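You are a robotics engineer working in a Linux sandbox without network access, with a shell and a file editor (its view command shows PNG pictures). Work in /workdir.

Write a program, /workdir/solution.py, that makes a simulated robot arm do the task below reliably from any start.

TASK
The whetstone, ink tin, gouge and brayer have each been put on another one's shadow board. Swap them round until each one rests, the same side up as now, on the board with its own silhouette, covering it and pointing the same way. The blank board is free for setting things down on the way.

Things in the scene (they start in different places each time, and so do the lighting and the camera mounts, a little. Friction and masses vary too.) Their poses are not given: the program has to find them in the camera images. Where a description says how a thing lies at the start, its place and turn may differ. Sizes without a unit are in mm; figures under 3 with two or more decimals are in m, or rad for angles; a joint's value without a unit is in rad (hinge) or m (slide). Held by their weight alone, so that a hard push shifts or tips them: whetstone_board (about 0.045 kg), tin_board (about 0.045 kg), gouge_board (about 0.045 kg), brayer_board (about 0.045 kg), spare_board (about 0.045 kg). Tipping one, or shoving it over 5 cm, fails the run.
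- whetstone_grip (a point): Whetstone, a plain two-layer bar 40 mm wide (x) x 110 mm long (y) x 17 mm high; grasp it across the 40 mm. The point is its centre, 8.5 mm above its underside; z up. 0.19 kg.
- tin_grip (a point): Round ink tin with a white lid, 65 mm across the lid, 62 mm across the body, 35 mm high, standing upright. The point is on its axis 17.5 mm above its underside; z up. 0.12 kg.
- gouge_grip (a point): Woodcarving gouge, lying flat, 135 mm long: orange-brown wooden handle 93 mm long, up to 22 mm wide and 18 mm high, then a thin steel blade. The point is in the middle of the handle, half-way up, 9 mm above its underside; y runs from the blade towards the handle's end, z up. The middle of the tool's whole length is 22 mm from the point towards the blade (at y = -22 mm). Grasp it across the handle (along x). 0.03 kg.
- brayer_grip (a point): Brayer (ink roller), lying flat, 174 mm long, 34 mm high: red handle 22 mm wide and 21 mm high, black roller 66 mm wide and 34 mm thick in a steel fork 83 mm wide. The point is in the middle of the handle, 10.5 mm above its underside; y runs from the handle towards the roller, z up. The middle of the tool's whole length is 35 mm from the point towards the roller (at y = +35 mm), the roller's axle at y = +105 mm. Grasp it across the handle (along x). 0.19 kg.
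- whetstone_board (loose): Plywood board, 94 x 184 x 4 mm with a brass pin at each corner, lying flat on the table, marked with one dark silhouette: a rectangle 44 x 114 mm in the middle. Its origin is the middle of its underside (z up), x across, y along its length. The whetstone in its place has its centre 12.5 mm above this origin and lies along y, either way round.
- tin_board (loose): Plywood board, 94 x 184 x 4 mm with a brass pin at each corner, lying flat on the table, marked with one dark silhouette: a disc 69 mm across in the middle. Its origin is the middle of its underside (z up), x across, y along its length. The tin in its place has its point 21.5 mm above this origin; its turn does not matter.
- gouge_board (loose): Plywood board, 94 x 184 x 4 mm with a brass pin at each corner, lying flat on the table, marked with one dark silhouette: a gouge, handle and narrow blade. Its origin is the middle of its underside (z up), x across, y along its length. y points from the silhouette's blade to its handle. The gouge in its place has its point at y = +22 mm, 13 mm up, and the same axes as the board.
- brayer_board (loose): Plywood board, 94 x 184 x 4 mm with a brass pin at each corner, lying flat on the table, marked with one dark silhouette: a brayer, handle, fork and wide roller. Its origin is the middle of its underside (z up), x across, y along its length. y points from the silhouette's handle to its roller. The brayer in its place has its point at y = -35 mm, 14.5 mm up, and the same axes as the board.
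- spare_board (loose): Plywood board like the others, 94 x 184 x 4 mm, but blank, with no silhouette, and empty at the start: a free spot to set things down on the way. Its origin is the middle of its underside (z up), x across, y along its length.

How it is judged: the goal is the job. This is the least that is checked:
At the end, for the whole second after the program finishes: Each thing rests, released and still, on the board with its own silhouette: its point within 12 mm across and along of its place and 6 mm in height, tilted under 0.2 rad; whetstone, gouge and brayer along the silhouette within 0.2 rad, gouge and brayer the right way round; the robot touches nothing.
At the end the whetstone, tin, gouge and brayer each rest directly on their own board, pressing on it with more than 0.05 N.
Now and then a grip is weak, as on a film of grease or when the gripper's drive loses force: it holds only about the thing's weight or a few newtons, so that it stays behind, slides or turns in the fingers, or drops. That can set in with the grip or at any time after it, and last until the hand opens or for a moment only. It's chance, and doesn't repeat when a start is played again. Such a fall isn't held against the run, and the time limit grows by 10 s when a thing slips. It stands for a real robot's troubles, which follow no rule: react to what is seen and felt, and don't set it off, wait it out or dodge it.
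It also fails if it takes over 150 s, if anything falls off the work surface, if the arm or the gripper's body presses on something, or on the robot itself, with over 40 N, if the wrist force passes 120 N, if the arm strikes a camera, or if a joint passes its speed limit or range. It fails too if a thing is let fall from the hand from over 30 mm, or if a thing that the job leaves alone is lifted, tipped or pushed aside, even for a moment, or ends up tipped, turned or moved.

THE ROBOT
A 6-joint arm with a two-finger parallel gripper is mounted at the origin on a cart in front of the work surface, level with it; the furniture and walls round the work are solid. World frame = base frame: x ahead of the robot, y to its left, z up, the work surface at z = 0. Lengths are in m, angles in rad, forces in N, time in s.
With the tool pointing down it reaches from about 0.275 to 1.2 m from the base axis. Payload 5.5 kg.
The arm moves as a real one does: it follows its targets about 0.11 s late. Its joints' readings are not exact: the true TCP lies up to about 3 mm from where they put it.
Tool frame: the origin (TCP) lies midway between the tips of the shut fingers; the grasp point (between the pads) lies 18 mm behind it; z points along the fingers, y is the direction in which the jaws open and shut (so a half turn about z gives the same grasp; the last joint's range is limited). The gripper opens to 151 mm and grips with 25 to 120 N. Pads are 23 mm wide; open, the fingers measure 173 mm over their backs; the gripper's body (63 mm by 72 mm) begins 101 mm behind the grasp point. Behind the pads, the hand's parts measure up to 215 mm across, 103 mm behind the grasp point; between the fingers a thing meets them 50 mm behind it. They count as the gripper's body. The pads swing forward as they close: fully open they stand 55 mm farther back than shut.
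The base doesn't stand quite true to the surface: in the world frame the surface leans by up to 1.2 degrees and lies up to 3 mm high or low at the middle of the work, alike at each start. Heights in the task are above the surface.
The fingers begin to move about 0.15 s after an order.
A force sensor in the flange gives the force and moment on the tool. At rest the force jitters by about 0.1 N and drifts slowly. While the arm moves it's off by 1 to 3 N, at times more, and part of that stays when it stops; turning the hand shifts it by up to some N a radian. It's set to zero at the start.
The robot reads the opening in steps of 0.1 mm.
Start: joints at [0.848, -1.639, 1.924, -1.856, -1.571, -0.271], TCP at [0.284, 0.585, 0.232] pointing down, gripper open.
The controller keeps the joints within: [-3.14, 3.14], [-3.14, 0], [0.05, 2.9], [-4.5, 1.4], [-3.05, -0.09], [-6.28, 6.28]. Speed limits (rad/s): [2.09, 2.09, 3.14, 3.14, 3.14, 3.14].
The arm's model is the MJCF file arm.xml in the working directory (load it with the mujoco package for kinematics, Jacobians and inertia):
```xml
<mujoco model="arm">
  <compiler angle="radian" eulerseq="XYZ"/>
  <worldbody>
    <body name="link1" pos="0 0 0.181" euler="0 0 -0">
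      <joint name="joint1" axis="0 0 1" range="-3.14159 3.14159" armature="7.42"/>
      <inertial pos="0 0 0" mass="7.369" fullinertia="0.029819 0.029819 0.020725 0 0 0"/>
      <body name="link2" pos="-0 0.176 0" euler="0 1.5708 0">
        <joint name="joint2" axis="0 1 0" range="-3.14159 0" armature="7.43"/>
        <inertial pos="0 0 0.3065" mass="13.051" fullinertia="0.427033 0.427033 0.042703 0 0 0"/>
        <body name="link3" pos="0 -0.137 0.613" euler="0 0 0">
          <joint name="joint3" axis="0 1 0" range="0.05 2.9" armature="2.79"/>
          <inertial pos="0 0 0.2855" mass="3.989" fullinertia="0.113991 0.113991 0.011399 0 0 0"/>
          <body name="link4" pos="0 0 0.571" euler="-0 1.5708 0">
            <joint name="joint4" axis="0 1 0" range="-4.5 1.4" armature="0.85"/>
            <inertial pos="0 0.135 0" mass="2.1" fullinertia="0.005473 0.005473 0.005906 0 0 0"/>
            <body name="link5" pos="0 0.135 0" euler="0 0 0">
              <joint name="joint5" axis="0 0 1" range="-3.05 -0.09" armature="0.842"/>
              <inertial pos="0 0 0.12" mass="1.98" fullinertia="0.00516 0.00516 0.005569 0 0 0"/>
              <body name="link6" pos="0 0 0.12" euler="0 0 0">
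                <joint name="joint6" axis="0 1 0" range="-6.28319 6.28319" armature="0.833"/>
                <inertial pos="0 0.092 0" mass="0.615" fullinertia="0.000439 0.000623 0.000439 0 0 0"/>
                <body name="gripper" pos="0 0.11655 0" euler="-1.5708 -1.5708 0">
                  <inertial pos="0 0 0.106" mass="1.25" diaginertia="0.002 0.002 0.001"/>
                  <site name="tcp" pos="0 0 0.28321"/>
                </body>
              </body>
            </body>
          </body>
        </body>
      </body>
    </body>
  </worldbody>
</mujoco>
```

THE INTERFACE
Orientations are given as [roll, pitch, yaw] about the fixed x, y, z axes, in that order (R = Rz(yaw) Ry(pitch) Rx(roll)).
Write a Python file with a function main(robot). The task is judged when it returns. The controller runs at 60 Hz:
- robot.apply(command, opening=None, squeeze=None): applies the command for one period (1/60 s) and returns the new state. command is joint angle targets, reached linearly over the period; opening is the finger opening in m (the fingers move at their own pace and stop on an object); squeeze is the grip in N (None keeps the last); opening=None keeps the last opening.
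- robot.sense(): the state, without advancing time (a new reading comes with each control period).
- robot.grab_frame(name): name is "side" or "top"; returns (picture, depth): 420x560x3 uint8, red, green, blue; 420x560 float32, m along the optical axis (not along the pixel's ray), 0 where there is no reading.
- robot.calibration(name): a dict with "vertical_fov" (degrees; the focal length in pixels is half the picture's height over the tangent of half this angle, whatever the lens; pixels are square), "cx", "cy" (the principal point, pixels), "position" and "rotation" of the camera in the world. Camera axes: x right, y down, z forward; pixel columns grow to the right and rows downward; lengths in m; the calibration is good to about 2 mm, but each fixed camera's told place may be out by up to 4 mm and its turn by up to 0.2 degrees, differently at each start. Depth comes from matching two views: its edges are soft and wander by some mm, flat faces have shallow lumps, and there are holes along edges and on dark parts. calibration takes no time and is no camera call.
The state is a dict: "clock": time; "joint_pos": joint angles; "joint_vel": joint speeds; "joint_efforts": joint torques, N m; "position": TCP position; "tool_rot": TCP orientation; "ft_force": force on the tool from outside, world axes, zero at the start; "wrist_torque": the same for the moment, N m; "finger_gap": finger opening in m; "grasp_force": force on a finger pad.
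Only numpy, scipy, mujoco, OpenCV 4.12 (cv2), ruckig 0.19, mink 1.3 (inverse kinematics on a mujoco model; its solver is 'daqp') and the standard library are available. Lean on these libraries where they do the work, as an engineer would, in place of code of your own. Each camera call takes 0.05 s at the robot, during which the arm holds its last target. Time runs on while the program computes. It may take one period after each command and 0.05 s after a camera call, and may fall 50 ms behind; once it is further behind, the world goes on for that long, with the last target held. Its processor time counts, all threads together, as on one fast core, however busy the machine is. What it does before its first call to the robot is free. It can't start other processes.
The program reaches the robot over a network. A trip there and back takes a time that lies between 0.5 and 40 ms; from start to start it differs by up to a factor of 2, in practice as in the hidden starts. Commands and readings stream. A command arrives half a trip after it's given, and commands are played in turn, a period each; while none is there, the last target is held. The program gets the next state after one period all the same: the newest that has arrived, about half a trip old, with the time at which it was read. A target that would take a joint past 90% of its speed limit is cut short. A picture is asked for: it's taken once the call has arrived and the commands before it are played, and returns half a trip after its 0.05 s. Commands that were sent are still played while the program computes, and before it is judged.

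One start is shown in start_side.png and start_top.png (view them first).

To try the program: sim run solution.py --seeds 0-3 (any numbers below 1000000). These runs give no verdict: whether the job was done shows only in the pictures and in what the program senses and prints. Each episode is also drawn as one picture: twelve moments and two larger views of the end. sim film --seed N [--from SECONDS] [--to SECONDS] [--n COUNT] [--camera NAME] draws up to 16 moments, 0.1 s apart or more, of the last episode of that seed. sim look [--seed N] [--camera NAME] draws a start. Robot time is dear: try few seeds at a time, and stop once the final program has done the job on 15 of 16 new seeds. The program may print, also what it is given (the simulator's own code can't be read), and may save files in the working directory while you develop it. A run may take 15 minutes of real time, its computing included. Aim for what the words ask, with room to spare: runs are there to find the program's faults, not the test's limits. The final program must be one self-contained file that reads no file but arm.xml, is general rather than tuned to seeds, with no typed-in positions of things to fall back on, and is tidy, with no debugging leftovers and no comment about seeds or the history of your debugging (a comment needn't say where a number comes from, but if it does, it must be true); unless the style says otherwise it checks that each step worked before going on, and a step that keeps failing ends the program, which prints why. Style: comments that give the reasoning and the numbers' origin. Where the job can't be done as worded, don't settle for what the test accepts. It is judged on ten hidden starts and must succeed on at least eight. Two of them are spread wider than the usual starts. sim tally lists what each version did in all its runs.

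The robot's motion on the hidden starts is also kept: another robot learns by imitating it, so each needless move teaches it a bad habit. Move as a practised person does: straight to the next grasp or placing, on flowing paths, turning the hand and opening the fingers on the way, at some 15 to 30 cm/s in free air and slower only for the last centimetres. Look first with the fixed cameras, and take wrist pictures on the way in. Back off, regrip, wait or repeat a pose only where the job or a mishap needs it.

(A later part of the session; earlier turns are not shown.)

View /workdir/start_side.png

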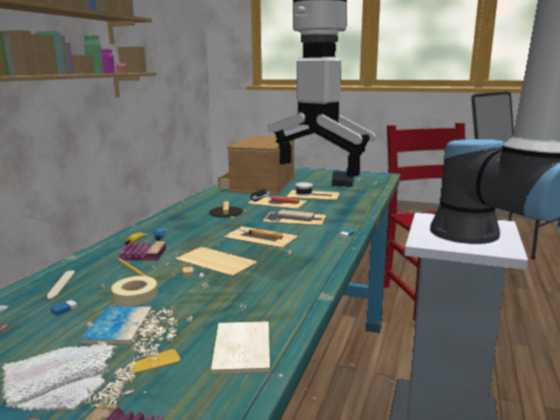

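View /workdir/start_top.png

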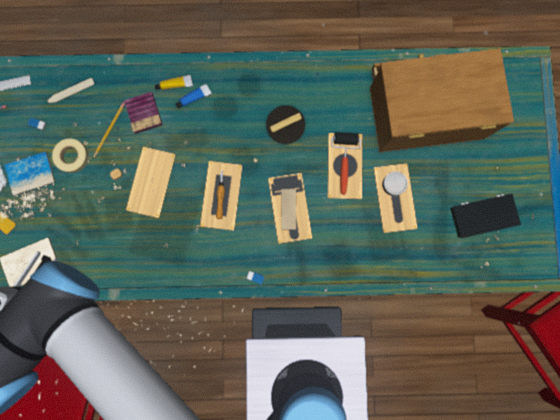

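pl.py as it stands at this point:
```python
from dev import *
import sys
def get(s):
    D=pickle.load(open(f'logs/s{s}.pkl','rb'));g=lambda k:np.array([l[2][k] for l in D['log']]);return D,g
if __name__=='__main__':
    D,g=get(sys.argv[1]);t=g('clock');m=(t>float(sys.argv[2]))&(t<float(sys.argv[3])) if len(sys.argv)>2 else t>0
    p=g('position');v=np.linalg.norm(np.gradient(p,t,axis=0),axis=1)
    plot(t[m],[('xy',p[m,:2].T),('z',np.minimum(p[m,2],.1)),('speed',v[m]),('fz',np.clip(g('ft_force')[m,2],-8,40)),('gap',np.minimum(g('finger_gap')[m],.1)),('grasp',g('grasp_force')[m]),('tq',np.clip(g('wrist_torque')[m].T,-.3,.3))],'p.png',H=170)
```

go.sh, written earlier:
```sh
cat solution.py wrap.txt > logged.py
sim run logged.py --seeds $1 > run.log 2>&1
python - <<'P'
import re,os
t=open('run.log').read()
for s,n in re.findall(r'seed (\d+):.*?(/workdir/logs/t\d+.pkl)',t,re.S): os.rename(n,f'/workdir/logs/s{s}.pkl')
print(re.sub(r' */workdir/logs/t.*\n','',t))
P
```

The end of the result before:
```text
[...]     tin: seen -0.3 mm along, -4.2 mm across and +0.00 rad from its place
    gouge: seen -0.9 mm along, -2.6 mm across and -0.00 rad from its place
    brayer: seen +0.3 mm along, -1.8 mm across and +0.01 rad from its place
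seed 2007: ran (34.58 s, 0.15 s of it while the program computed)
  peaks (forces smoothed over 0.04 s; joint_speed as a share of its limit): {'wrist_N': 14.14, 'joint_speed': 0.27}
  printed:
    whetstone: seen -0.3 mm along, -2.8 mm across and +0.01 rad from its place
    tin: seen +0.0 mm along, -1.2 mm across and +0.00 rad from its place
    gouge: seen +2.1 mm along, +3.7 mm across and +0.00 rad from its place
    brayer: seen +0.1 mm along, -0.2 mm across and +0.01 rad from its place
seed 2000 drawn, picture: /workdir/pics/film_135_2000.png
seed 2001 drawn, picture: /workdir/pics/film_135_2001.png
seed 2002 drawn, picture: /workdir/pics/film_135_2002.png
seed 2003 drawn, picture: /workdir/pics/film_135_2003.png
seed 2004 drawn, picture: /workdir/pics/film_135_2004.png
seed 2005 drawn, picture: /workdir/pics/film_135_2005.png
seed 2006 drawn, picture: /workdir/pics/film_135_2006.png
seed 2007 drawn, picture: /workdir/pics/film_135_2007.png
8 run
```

```bash
cd /workdir; bash go.sh 2005; python - <<'E'
from pl import *
import glob,re
for f in sorted(glob.glob('logs/s*.pkl')):
    s=re.findall(r'\d+',f)[0];D,g=get(s);t=g('clock');p=g('position');gap=g('finger_gap');F=g('grasp_force')
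    for e in D['ev']:
        if e[0]=='carry' and e[3][0]=='brayer' and e[4] is None:
            m=np.flatnonzero((t>e[1])&(t<=e[2]));a,b=p[m[0]],p[m[-1]]
            print(s,'t%.1f'%e[1],'landed %+.1f mm'%(1e3*((b[2]-a[2])+.0049*(b[0]-a[0])+.0053*(b[1]-a[1]))),'gap',(gap[m[[0,8,-8]]]*1e3).round(1),'F',F[m[-8]].round())
E
```

```text
seed 2005: ran (33.02 s, 0.2 s of it while the program computed)
  peaks (forces smoothed over 0.04 s; joint_speed as a share of its limit): {'wrist_N': 14.12, 'joint_speed': 0.3}
  printed:
      0.0-5.3 whetstone spare minF 42 sur 0.036 offset [0. 0.] unchecked {'whetstone'}
    8.9 s: the brayer slipped out of the fingers
      8.9-10.5 inspect
      5.3-10.5 brayer brayer minF 0 sur 0.000 offset [-0.3  3.2] unchecked set()
      10.5-16.2 brayer brayer minF 40 sur 0.045 offset [-0.3  3.2] unchecked {'brayer'}
      16.2-21.4 tin tin minF 43 sur 0.028 offset [-0.5  2.7] unchecked {'tin'}
      21.4-25.8 gouge gouge minF 39 sur 0.029 offset [-0.3  3.3] unchecked {'gouge'}
      25.8-30.3 whetstone whetstone minF 40 sur 0.025 offset [-0.6  3. ] unchecked {'whetstone'}
      30.3-31.7 inspect
    whetstone: seen +0.4 mm along, -1.0 mm across and -0.01 rad from its place
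    tin: seen +0.0 mm along, +1.7 mm across and +0.00 rad from its place
    gouge: seen -1.2 mm along, +1.2 mm across and +0.01 rad from its place
    brayer: seen -1.3 mm along, -1.0 mm across and -0.02 rad from its place
seed 2005 drawn, picture: /workdir/pics/film_136_2005.png
1 run

0 t3.1 landed +0.3 mm gap [16.1 15.9 15.7] F 40.0
0 t17.1 landed -0.1 mm gap [16.2 16.1 16. ] F 41.0
1 t20.5 landed +0.1 mm gap [16.7 16.5 16.5] F 40.0
10 t9.0 landed +0.1 mm gap [16.3 16.2 16.2] F 40.0
1001 t19.8 landed -0.2 mm gap [16.6 16.3 16.3] F 41.0
1005 t8.0 landed +0.2 mm gap [16.6 16.5 16.5] F 40.0
1007 t2.7 landed +0.2 mm gap [16.7 16.5 16.5] F 40.0
1007 t22.8 landed +3.9 mm gap [16.6 16.6 15.6] F 44.0
11 t21.9 landed +0.2 mm gap [17.  16.7 16.7] F 40.0
11 t33.3 landed -0.1 mm gap [16.8 16.7 16.6] F 40.0
12 t40.5 landed +3.8 mm gap [16.  15.9 15.9] F 40.0
13 t8.4 landed +5.0 mm gap [15.7 15.6 14.9] F 42.0
13 t41.5 landed -0.1 mm gap [15.9 15.7 15.6] F 40.0
14 t28.3 landed +1.9 mm gap [16.5 16.5 16.3] F 41.0
16 t29.6 landed +4.0 mm gap [16.5 16.3 16.3] F 40.0
17 t9.5 landed +0.0 mm gap [16.8 16.6 16.5] F 40.0
17 t28.8 landed +0.0 mm gap [16.8 16.6 16.5] F 40.0
2 t10.2 landed +0.0 mm gap [16.1 16.  16. ] F 40.0
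2005 t12.6 landed +0.2 mm gap [16.2 16.1 16. ] F 40.0
3 t27.3 landed -0.0 mm gap [16.1 15.9 15.9] F 41.0
4 t3.0 landed +0.1 mm gap [16.6 16.5 16.5] F 40.0
4 t16.1 landed -0.2 mm gap [16.5 16.5 16.3] F 40.0
5 t2.8 landed -0.3 mm gap [16.2 16.1 16.1] F 41.0
5 t11.9 landed +0.1 mm gap [16.5 16.3 16.2] F 41.0
6 t30.0 landed +0.1 mm gap [16.5 16.3 16.2] F 40.0
7 t13.4 landed +0.3 mm gap [16.6 16.3 16.3] F 41.0
8 t2.9 landed +0.1 mm gap [16.6 16.3 16.3] F 41.0
8 t13.7 landed -0.1 mm gap [16.6 16.3 16.3] F 41.0
9 t9.5 landed +0.0 mm gap [15.9 15.7 15.7] F 40.0
```

```bash
cd /workdir; sim run solution.py --seeds 2008-2015 | tee final.log; sim tally | tail -30; ls pics | grep _20
```

```text
seed 2008: ran (38.18 s, 0.27 s of it while the program computed)
  peaks (forces smoothed over 0.04 s; joint_speed as a share of its limit): {'wrist_N': 39.04, 'joint_speed': 0.29}
  printed:
    29.8 s: the tin touched down far too high
    whetstone: seen +1.0 mm along, +3.5 mm across and +0.00 rad from its place
    tin: seen +1.2 mm along, +1.3 mm across and +0.00 rad from its place
    gouge: seen +1.4 mm along, -0.4 mm across and +0.02 rad from its place
    brayer: seen -2.5 mm along, +0.8 mm across and -0.01 rad from its place
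seed 2009: ran (41.37 s, 0.19 s of it while the program computed)
  peaks (forces smoothed over 0.04 s; joint_speed as a share of its limit): {'wrist_N': 14.43, 'joint_speed': 0.42}
  printed:
    whetstone: seen +1.8 mm along, +0.9 mm across and -0.03 rad from its place
    tin: seen -1.4 mm along, +0.0 mm across and +0.00 rad from its place
    gouge: seen -1.0 mm along, -1.7 mm across and -0.02 rad from its place
    brayer: seen -0.5 mm along, -0.0 mm across and -0.05 rad from its place
seed 2010: ran (31.58 s, 0.18 s of it while the program computed)
  peaks (forces smoothed over 0.04 s; joint_speed as a share of its limit): {'wrist_N': 15.84, 'joint_speed': 0.27}
  printed:
    whetstone: seen +1.9 mm along, -1.1 mm across and +0.00 rad from its place
    tin: seen -0.4 mm along, +3.2 mm across and +0.00 rad from its place
    gouge: seen +0.9 mm along, +2.3 mm across and -0.06 rad from its place
    brayer: seen -0.8 mm along, +0.7 mm across and -0.01 rad from its place
seed 2011: ran (37.48 s, 0.32 s of it while the program computed)
  peaks (forces smoothed over 0.04 s; joint_speed as a share of its limit): {'wrist_N': 13.54, 'joint_speed': 0.3}
  printed:
    10.1 s: the gouge slipped out of the fingers
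    whetstone: seen +1.5 mm along, +1.1 mm across and -0.01 rad from its place
    tin: seen +2.8 mm along, +1.9 mm across and +0.00 rad from its place
    gouge: seen +0.0 mm along, -3.9 mm across and +0.01 rad from its place
    brayer: seen -2.8 mm along, +1.5 mm across and +0.00 rad from its place
seed 2012: ran (33.85 s, 0.11 s of it while the program computed)
  peaks (forces smoothed over 0.04 s; joint_speed as a share of its limit): {'wrist_N': 14.36, 'joint_speed': 0.31}
  printed:
    whetstone: seen +1.3 mm along, -3.0 mm across and +0.01 rad from its place
    tin: seen -0.5 mm along, -2.2 mm across and +0.00 rad from its place
    gouge: seen -2.9 mm along, -0.6 mm across and -0.02 rad from its place
    brayer: seen +0.9 mm along, -0.2 mm across and -0.00 rad from its place
seed 2013: ran (28.12 s, 0.14 s of it while the program computed)
  peaks (forces smoothed over 0.04 s; joint_speed as a share of its limit): {'wrist_N': 13.0, 'joint_speed': 0.32}
  printed:
    whetstone: seen +2.2 mm along, +1.1 mm across and -0.00 rad from its place
    tin: seen -0.0 mm along, -1.2 mm across and +0.00 rad from its place
    gouge: seen -0.8 mm along, +0.1 mm across and +0.01 rad from its place
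    brayer: seen +0.5 mm along, +1.6 mm across and -0.01 rad from its place
seed 2014: ran (29.87 s, 0.24 s of it while the program computed)
  peaks (forces smoothed over 0.04 s; joint_speed as a share of its limit): {'wrist_N': 19.13, 'joint_speed': 0.25}
  printed:
    whetstone: seen +0.9 mm along, -0.4 mm across and +0.01 rad from its place
    tin: seen -0.5 mm along, +0.5 mm across and +0.00 rad from its place
    gouge: seen -0.6 mm along, -1.6 mm across and -0.00 rad from its place
    brayer: seen +2.7 mm along, +2.7 mm across and -0.00 rad from its place
seed 2015: ran (35.49 s, 0.16 s of it while the program computed)
  peaks (forces smoothed over 0.04 s; joint_speed as a share of its limit): {'wrist_N': 13.13, 'joint_speed': 0.3}
  printed:
    whetstone: seen +0.7 mm along, +1.5 mm across and -0.04 rad from its place
    tin: seen -1.0 mm along, +2.3 mm across and +0.00 rad from its place
    gouge: seen +0.0 mm along, -0.9 mm across and +0.01 rad from its place
    brayer: seen +2.5 mm along, +2.1 mm across and +0.01 rad from its place
seed 2008 drawn, picture: /workdir/pics/film_144_2008.png
seed 2009 drawn, picture: /workdir/pics/film_144_2009.png
seed 2010 drawn, picture: /workdir/pics/film_144_2010.png
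seed 2011 drawn, picture: /workdir/pics/film_144_2011.png
seed 2012 drawn, picture: /workdir/pics/film_144_2012.png
seed 2013 drawn, picture: /workdir/pics/film_144_2013.png
seed 2014 drawn, picture: /workdir/pics/film_144_2014.png
seed 2015 drawn, picture: /workdir/pics/film_144_2015.png
8 run
versions 1-3: 21 runs
version 4, logged.py: 2 runs, on seeds 0-1; peak wrist force 17 N, highest fall 0 mm, largest shift of a thing to be left alone 1 mm
version 5, logged.py: 4 runs, on seeds 0-3; peak wrist force 17 N, highest fall 0 mm, largest shift of a thing to be left alone 2 mm
version 6, logged.py: 8 runs, on seeds 4-11; peak wrist force 44 N, highest fall 16 mm, largest shift of a thing to be left alone 2 mm
version 7, injected.py: 4 runs, on seeds 12-15; peak wrist force 66 N, highest fall 41 mm, largest shift of a thing to be left alone 9 mm
version 8, injected.py: 2 runs, on seeds 16-17; peak wrist force 14 N, highest fall 0 mm, largest shift of a thing to be left alone 2 mm
version 9, injected.py: 2 runs, on seeds 16-17; peak wrist force 17 N, highest fall 0 mm, largest shift of a thing to be left alone 2 mm
version 10, solution.py: 8 runs, on seeds 1000-1007; peak wrist force 24 N, highest fall 0 mm, largest shift of a thing to be left alone 2 mm
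version 11, logged.py: 2 runs, on seeds 1001,1007; peak wrist force 15 N, highest fall 0 mm, largest shift of a thing to be left alone 1 mm
version 12, cap.py: 72 runs, on seeds 18-89; peak wrist force 0 N, highest fall 0 mm, largest shift of a thing to be left alone 0 mm
version 13, logged.py: 2 runs, on seeds 1005,1007; peak wrist force 15 N, highest fall 0 mm, largest shift of a thing to be left alone 1 mm
version 14, solution.py as it stands: 16 runs, on seeds 2000-2015; peak wrist force 39 N, highest fall 0 mm, largest shift of a thing to be left alone 3 mm
version 15, logged.py: 1 runs, on seeds 2005; peak wrist force 14 N, highest fall 0 mm, largest shift of a thing to be left alone 1 mm
film_135_2000.png
film_135_2001.png
film_135_2002.png
film_135_2003.png
film_135_2004.png
film_135_2005.png
film_135_2006.png
film_135_2007.png
film_136_2005.png
film_144_2008.png
film_144_2009.png
film_144_2010.png
film_144_2011.png
film_144_2012.png
film_144_2013.png
film_144_2014.png
film_144_2015.png
film_20_8.png
film_20_9.png
```

```bash
cd /workdir; python - <<'E'
import cv2,numpy as np
for k,v in((0,135),(1,144)):
    ims=[]
    for s in range(2000+8*k,2008+8*k):
        im=cv2.imread(f'pics/film_{v}_{s}.png');o=np.hstack([im[800:1000,90:500],im[830:1030,700:1060]]);o=cv2.resize(o,None,fx=1.25,fy=1.25,interpolation=cv2.INTER_CUBIC);cv2.putText(o,str(s),(5,22),0,.7,(0,255,255),2);ims.append(o)
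    cv2.imwrite(f'm{k}.png',np.vstack([np.hstack(ims[2*r:2*r+2]) for r in range(4)]))
im=cv2.imread('pics/film_144_2011.png');cv2.imwrite('r.png',cv2.resize(im[820:1000,120:500],None,fx=4,fy=4,interpolation=cv2.INTER_CUBIC))
E
python -m pyflakes solution.py 2>&1 | head -3; grep -n -i "seed\|debug\|open(" solution.py; wc -l solution.py
```

View /workdir/m0.png

View /workdir/m1.png

View /workdir/r.png

```text
1042 solution.py
```

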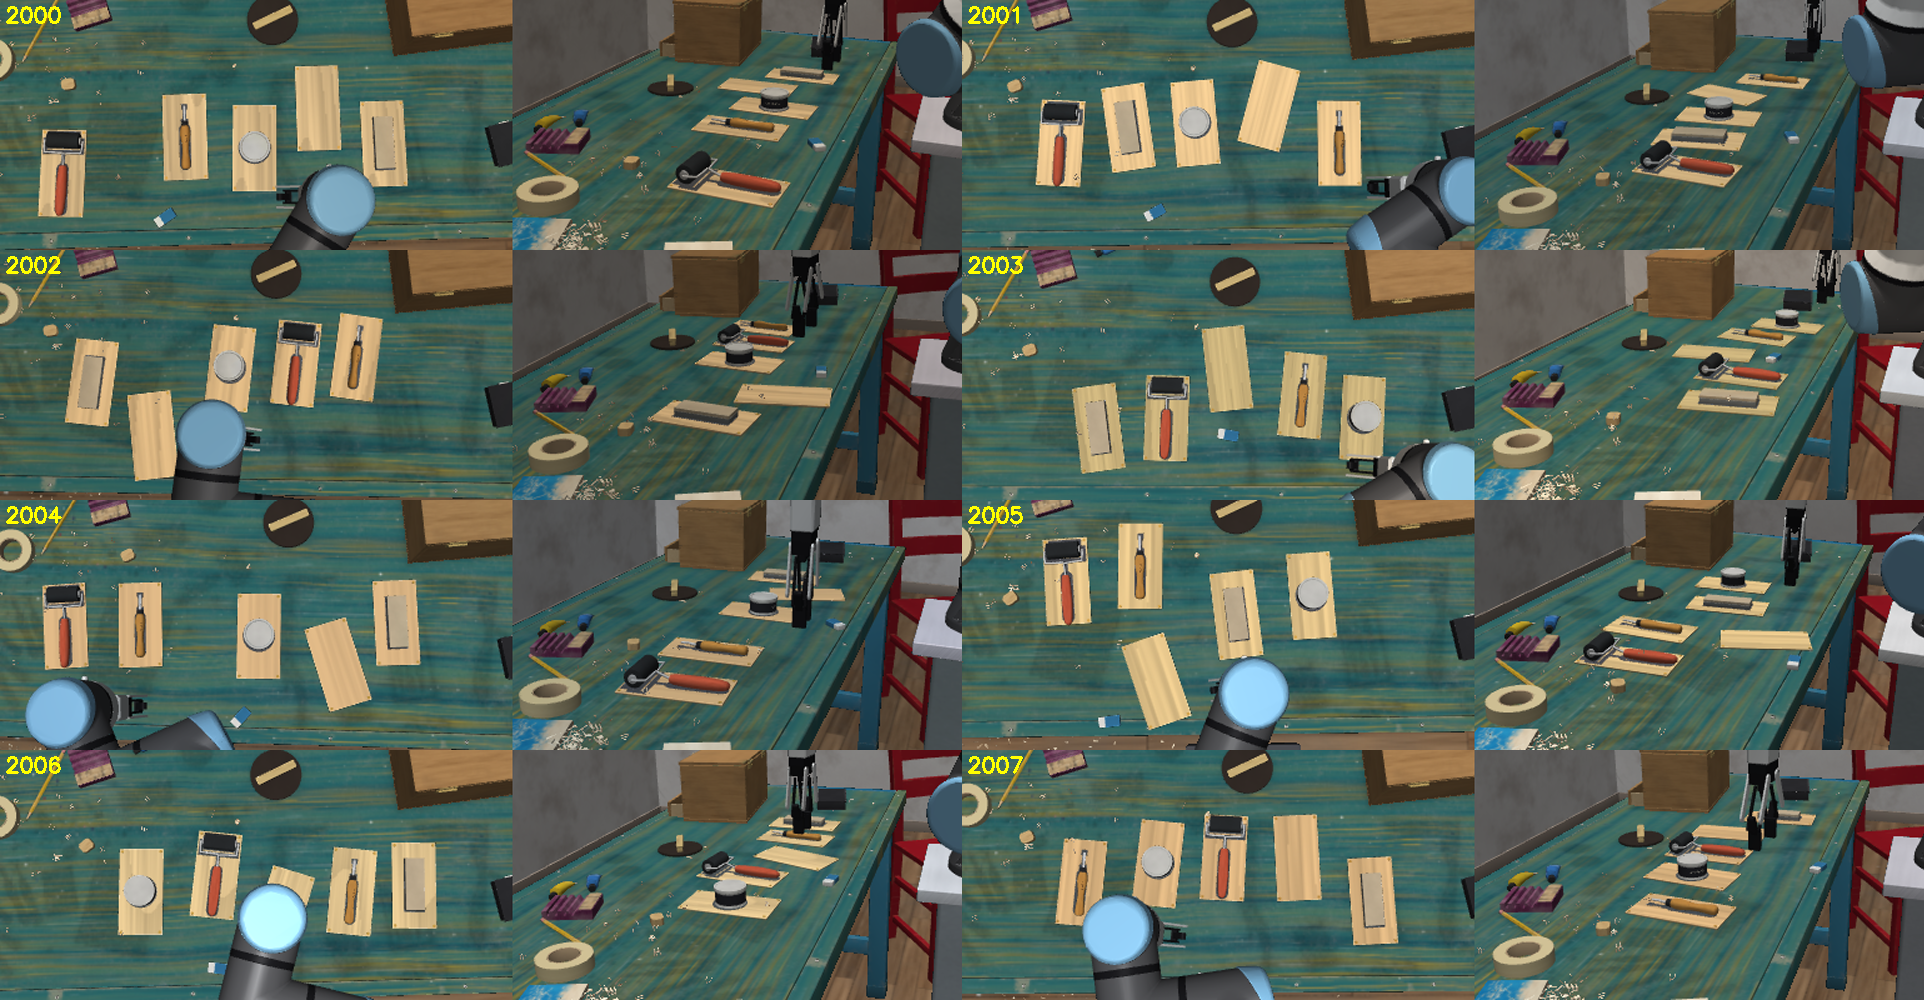

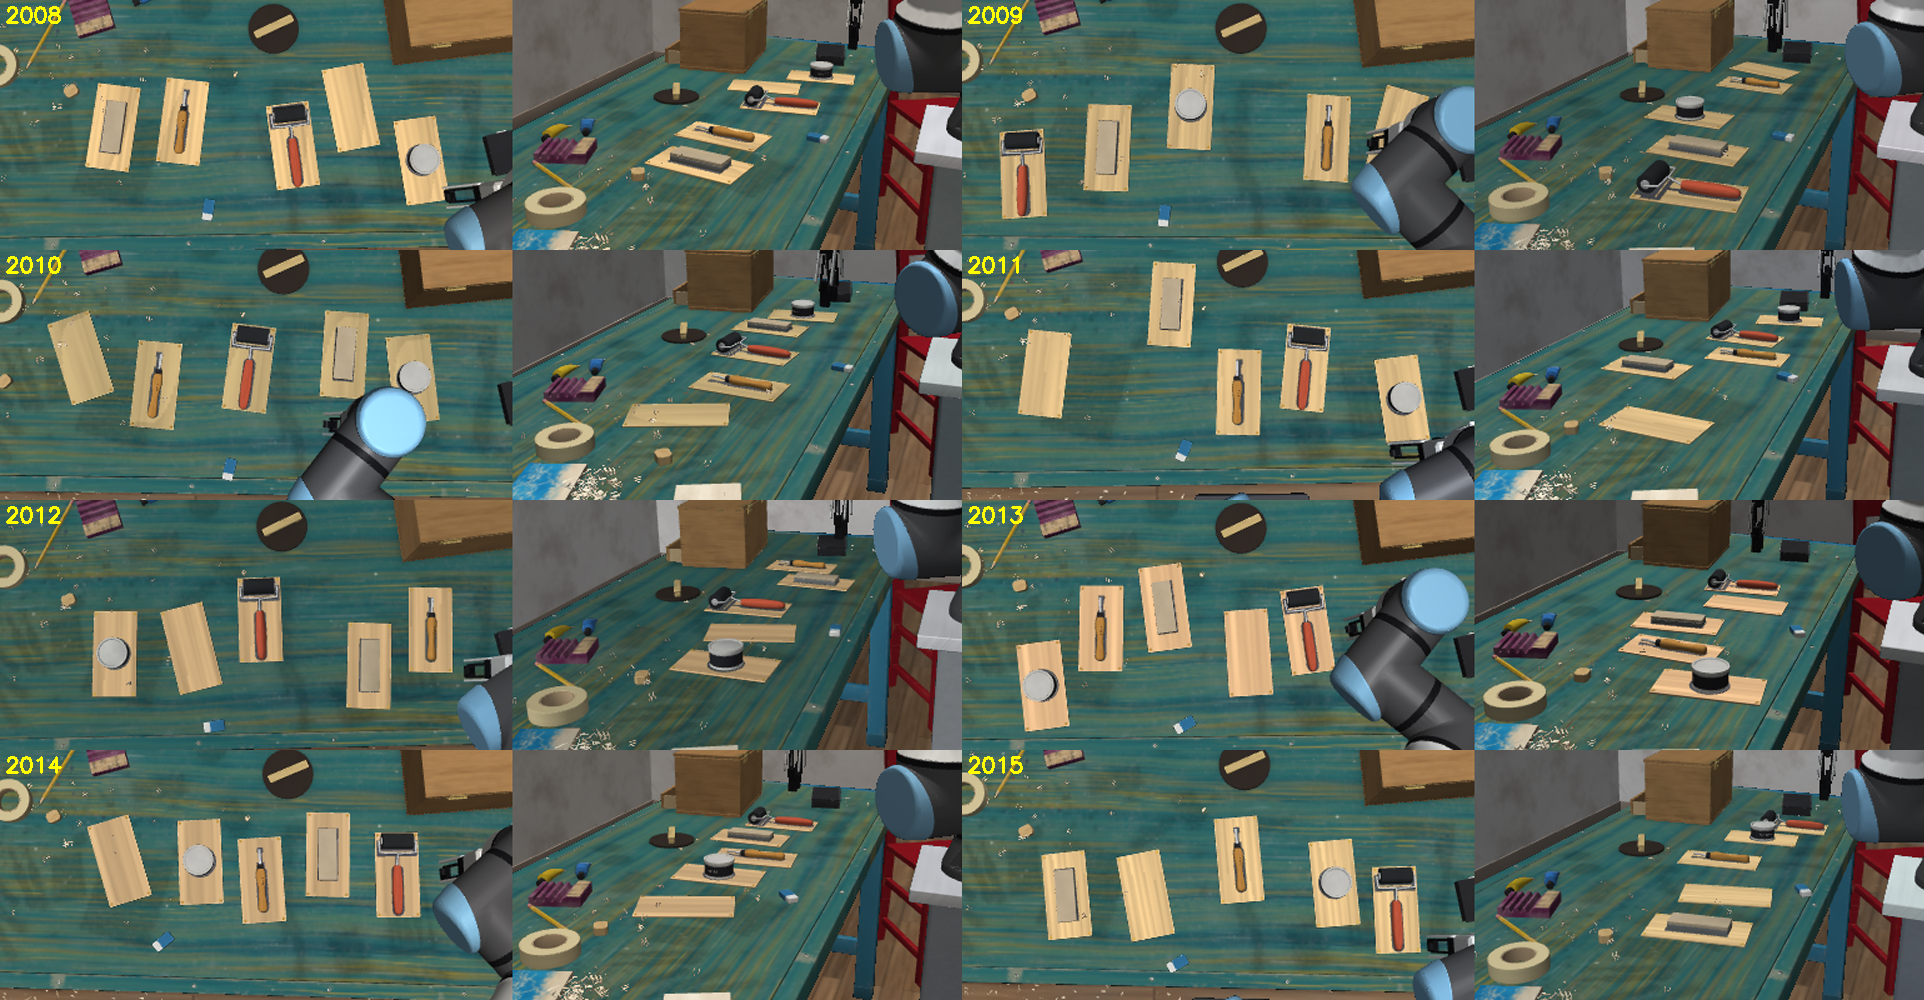

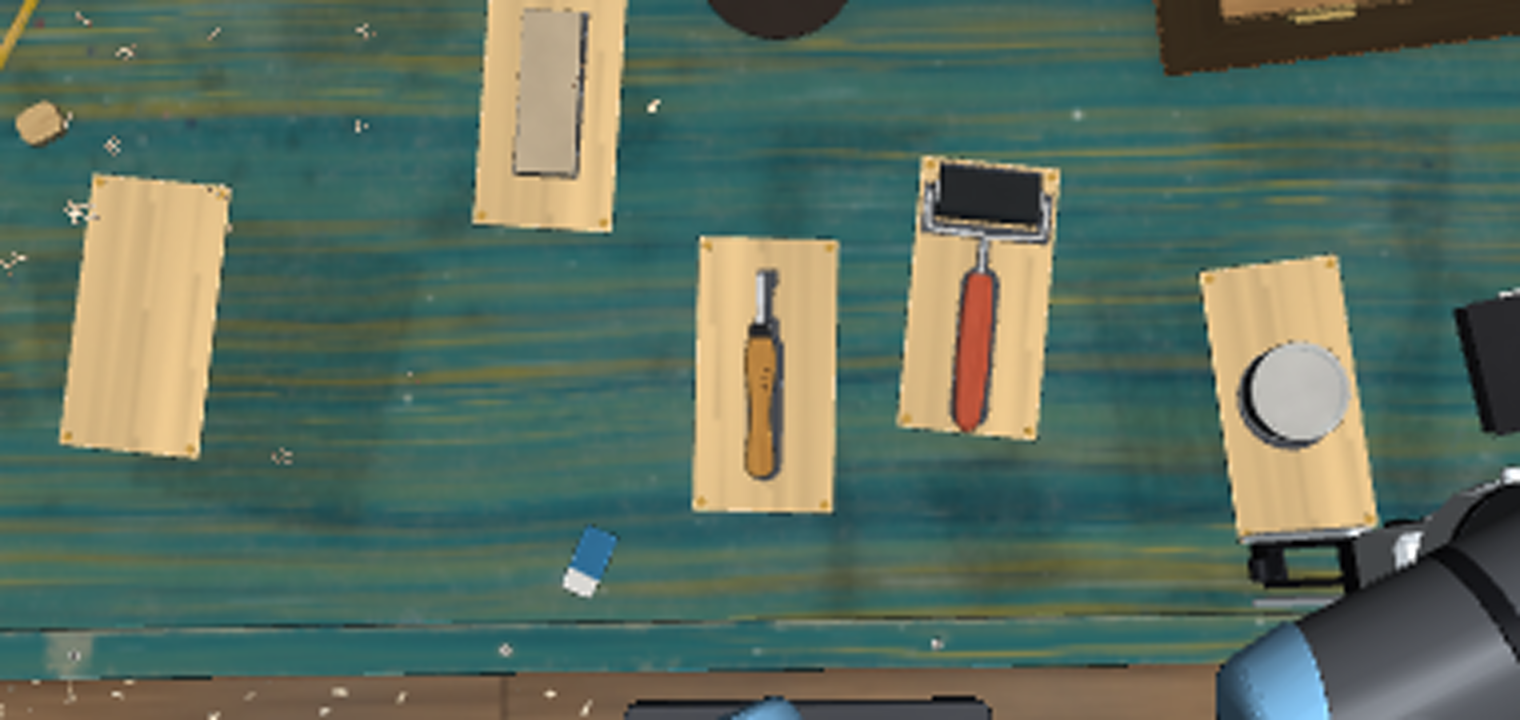

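```bash
cd /workdir; grep -o "^ *\(def\|class\) [a-zA-Z_]*" solution.py | sort | uniq -d; mkdir -p dev; for f in *; do case $f in solution.py|arm.xml|start_side.png|start_top.png|pics|dev) ;; *) mv "$f" dev/;; esac; done; ls; python -c "import ast;ast.parse(open('solution.py').read());print('ok')"; sim tally | grep "as it stands"
```

```text
    def __init__
    def dots
arm.xml
dev
pics
solution.py
start_side.png
start_top.png
ok
version 14, solution.py as it stands: 16 runs, on seeds 2000-2015; peak wrist force 39 N, highest fall 0 mm, largest shift of a thing to be left alone 3 mm
```

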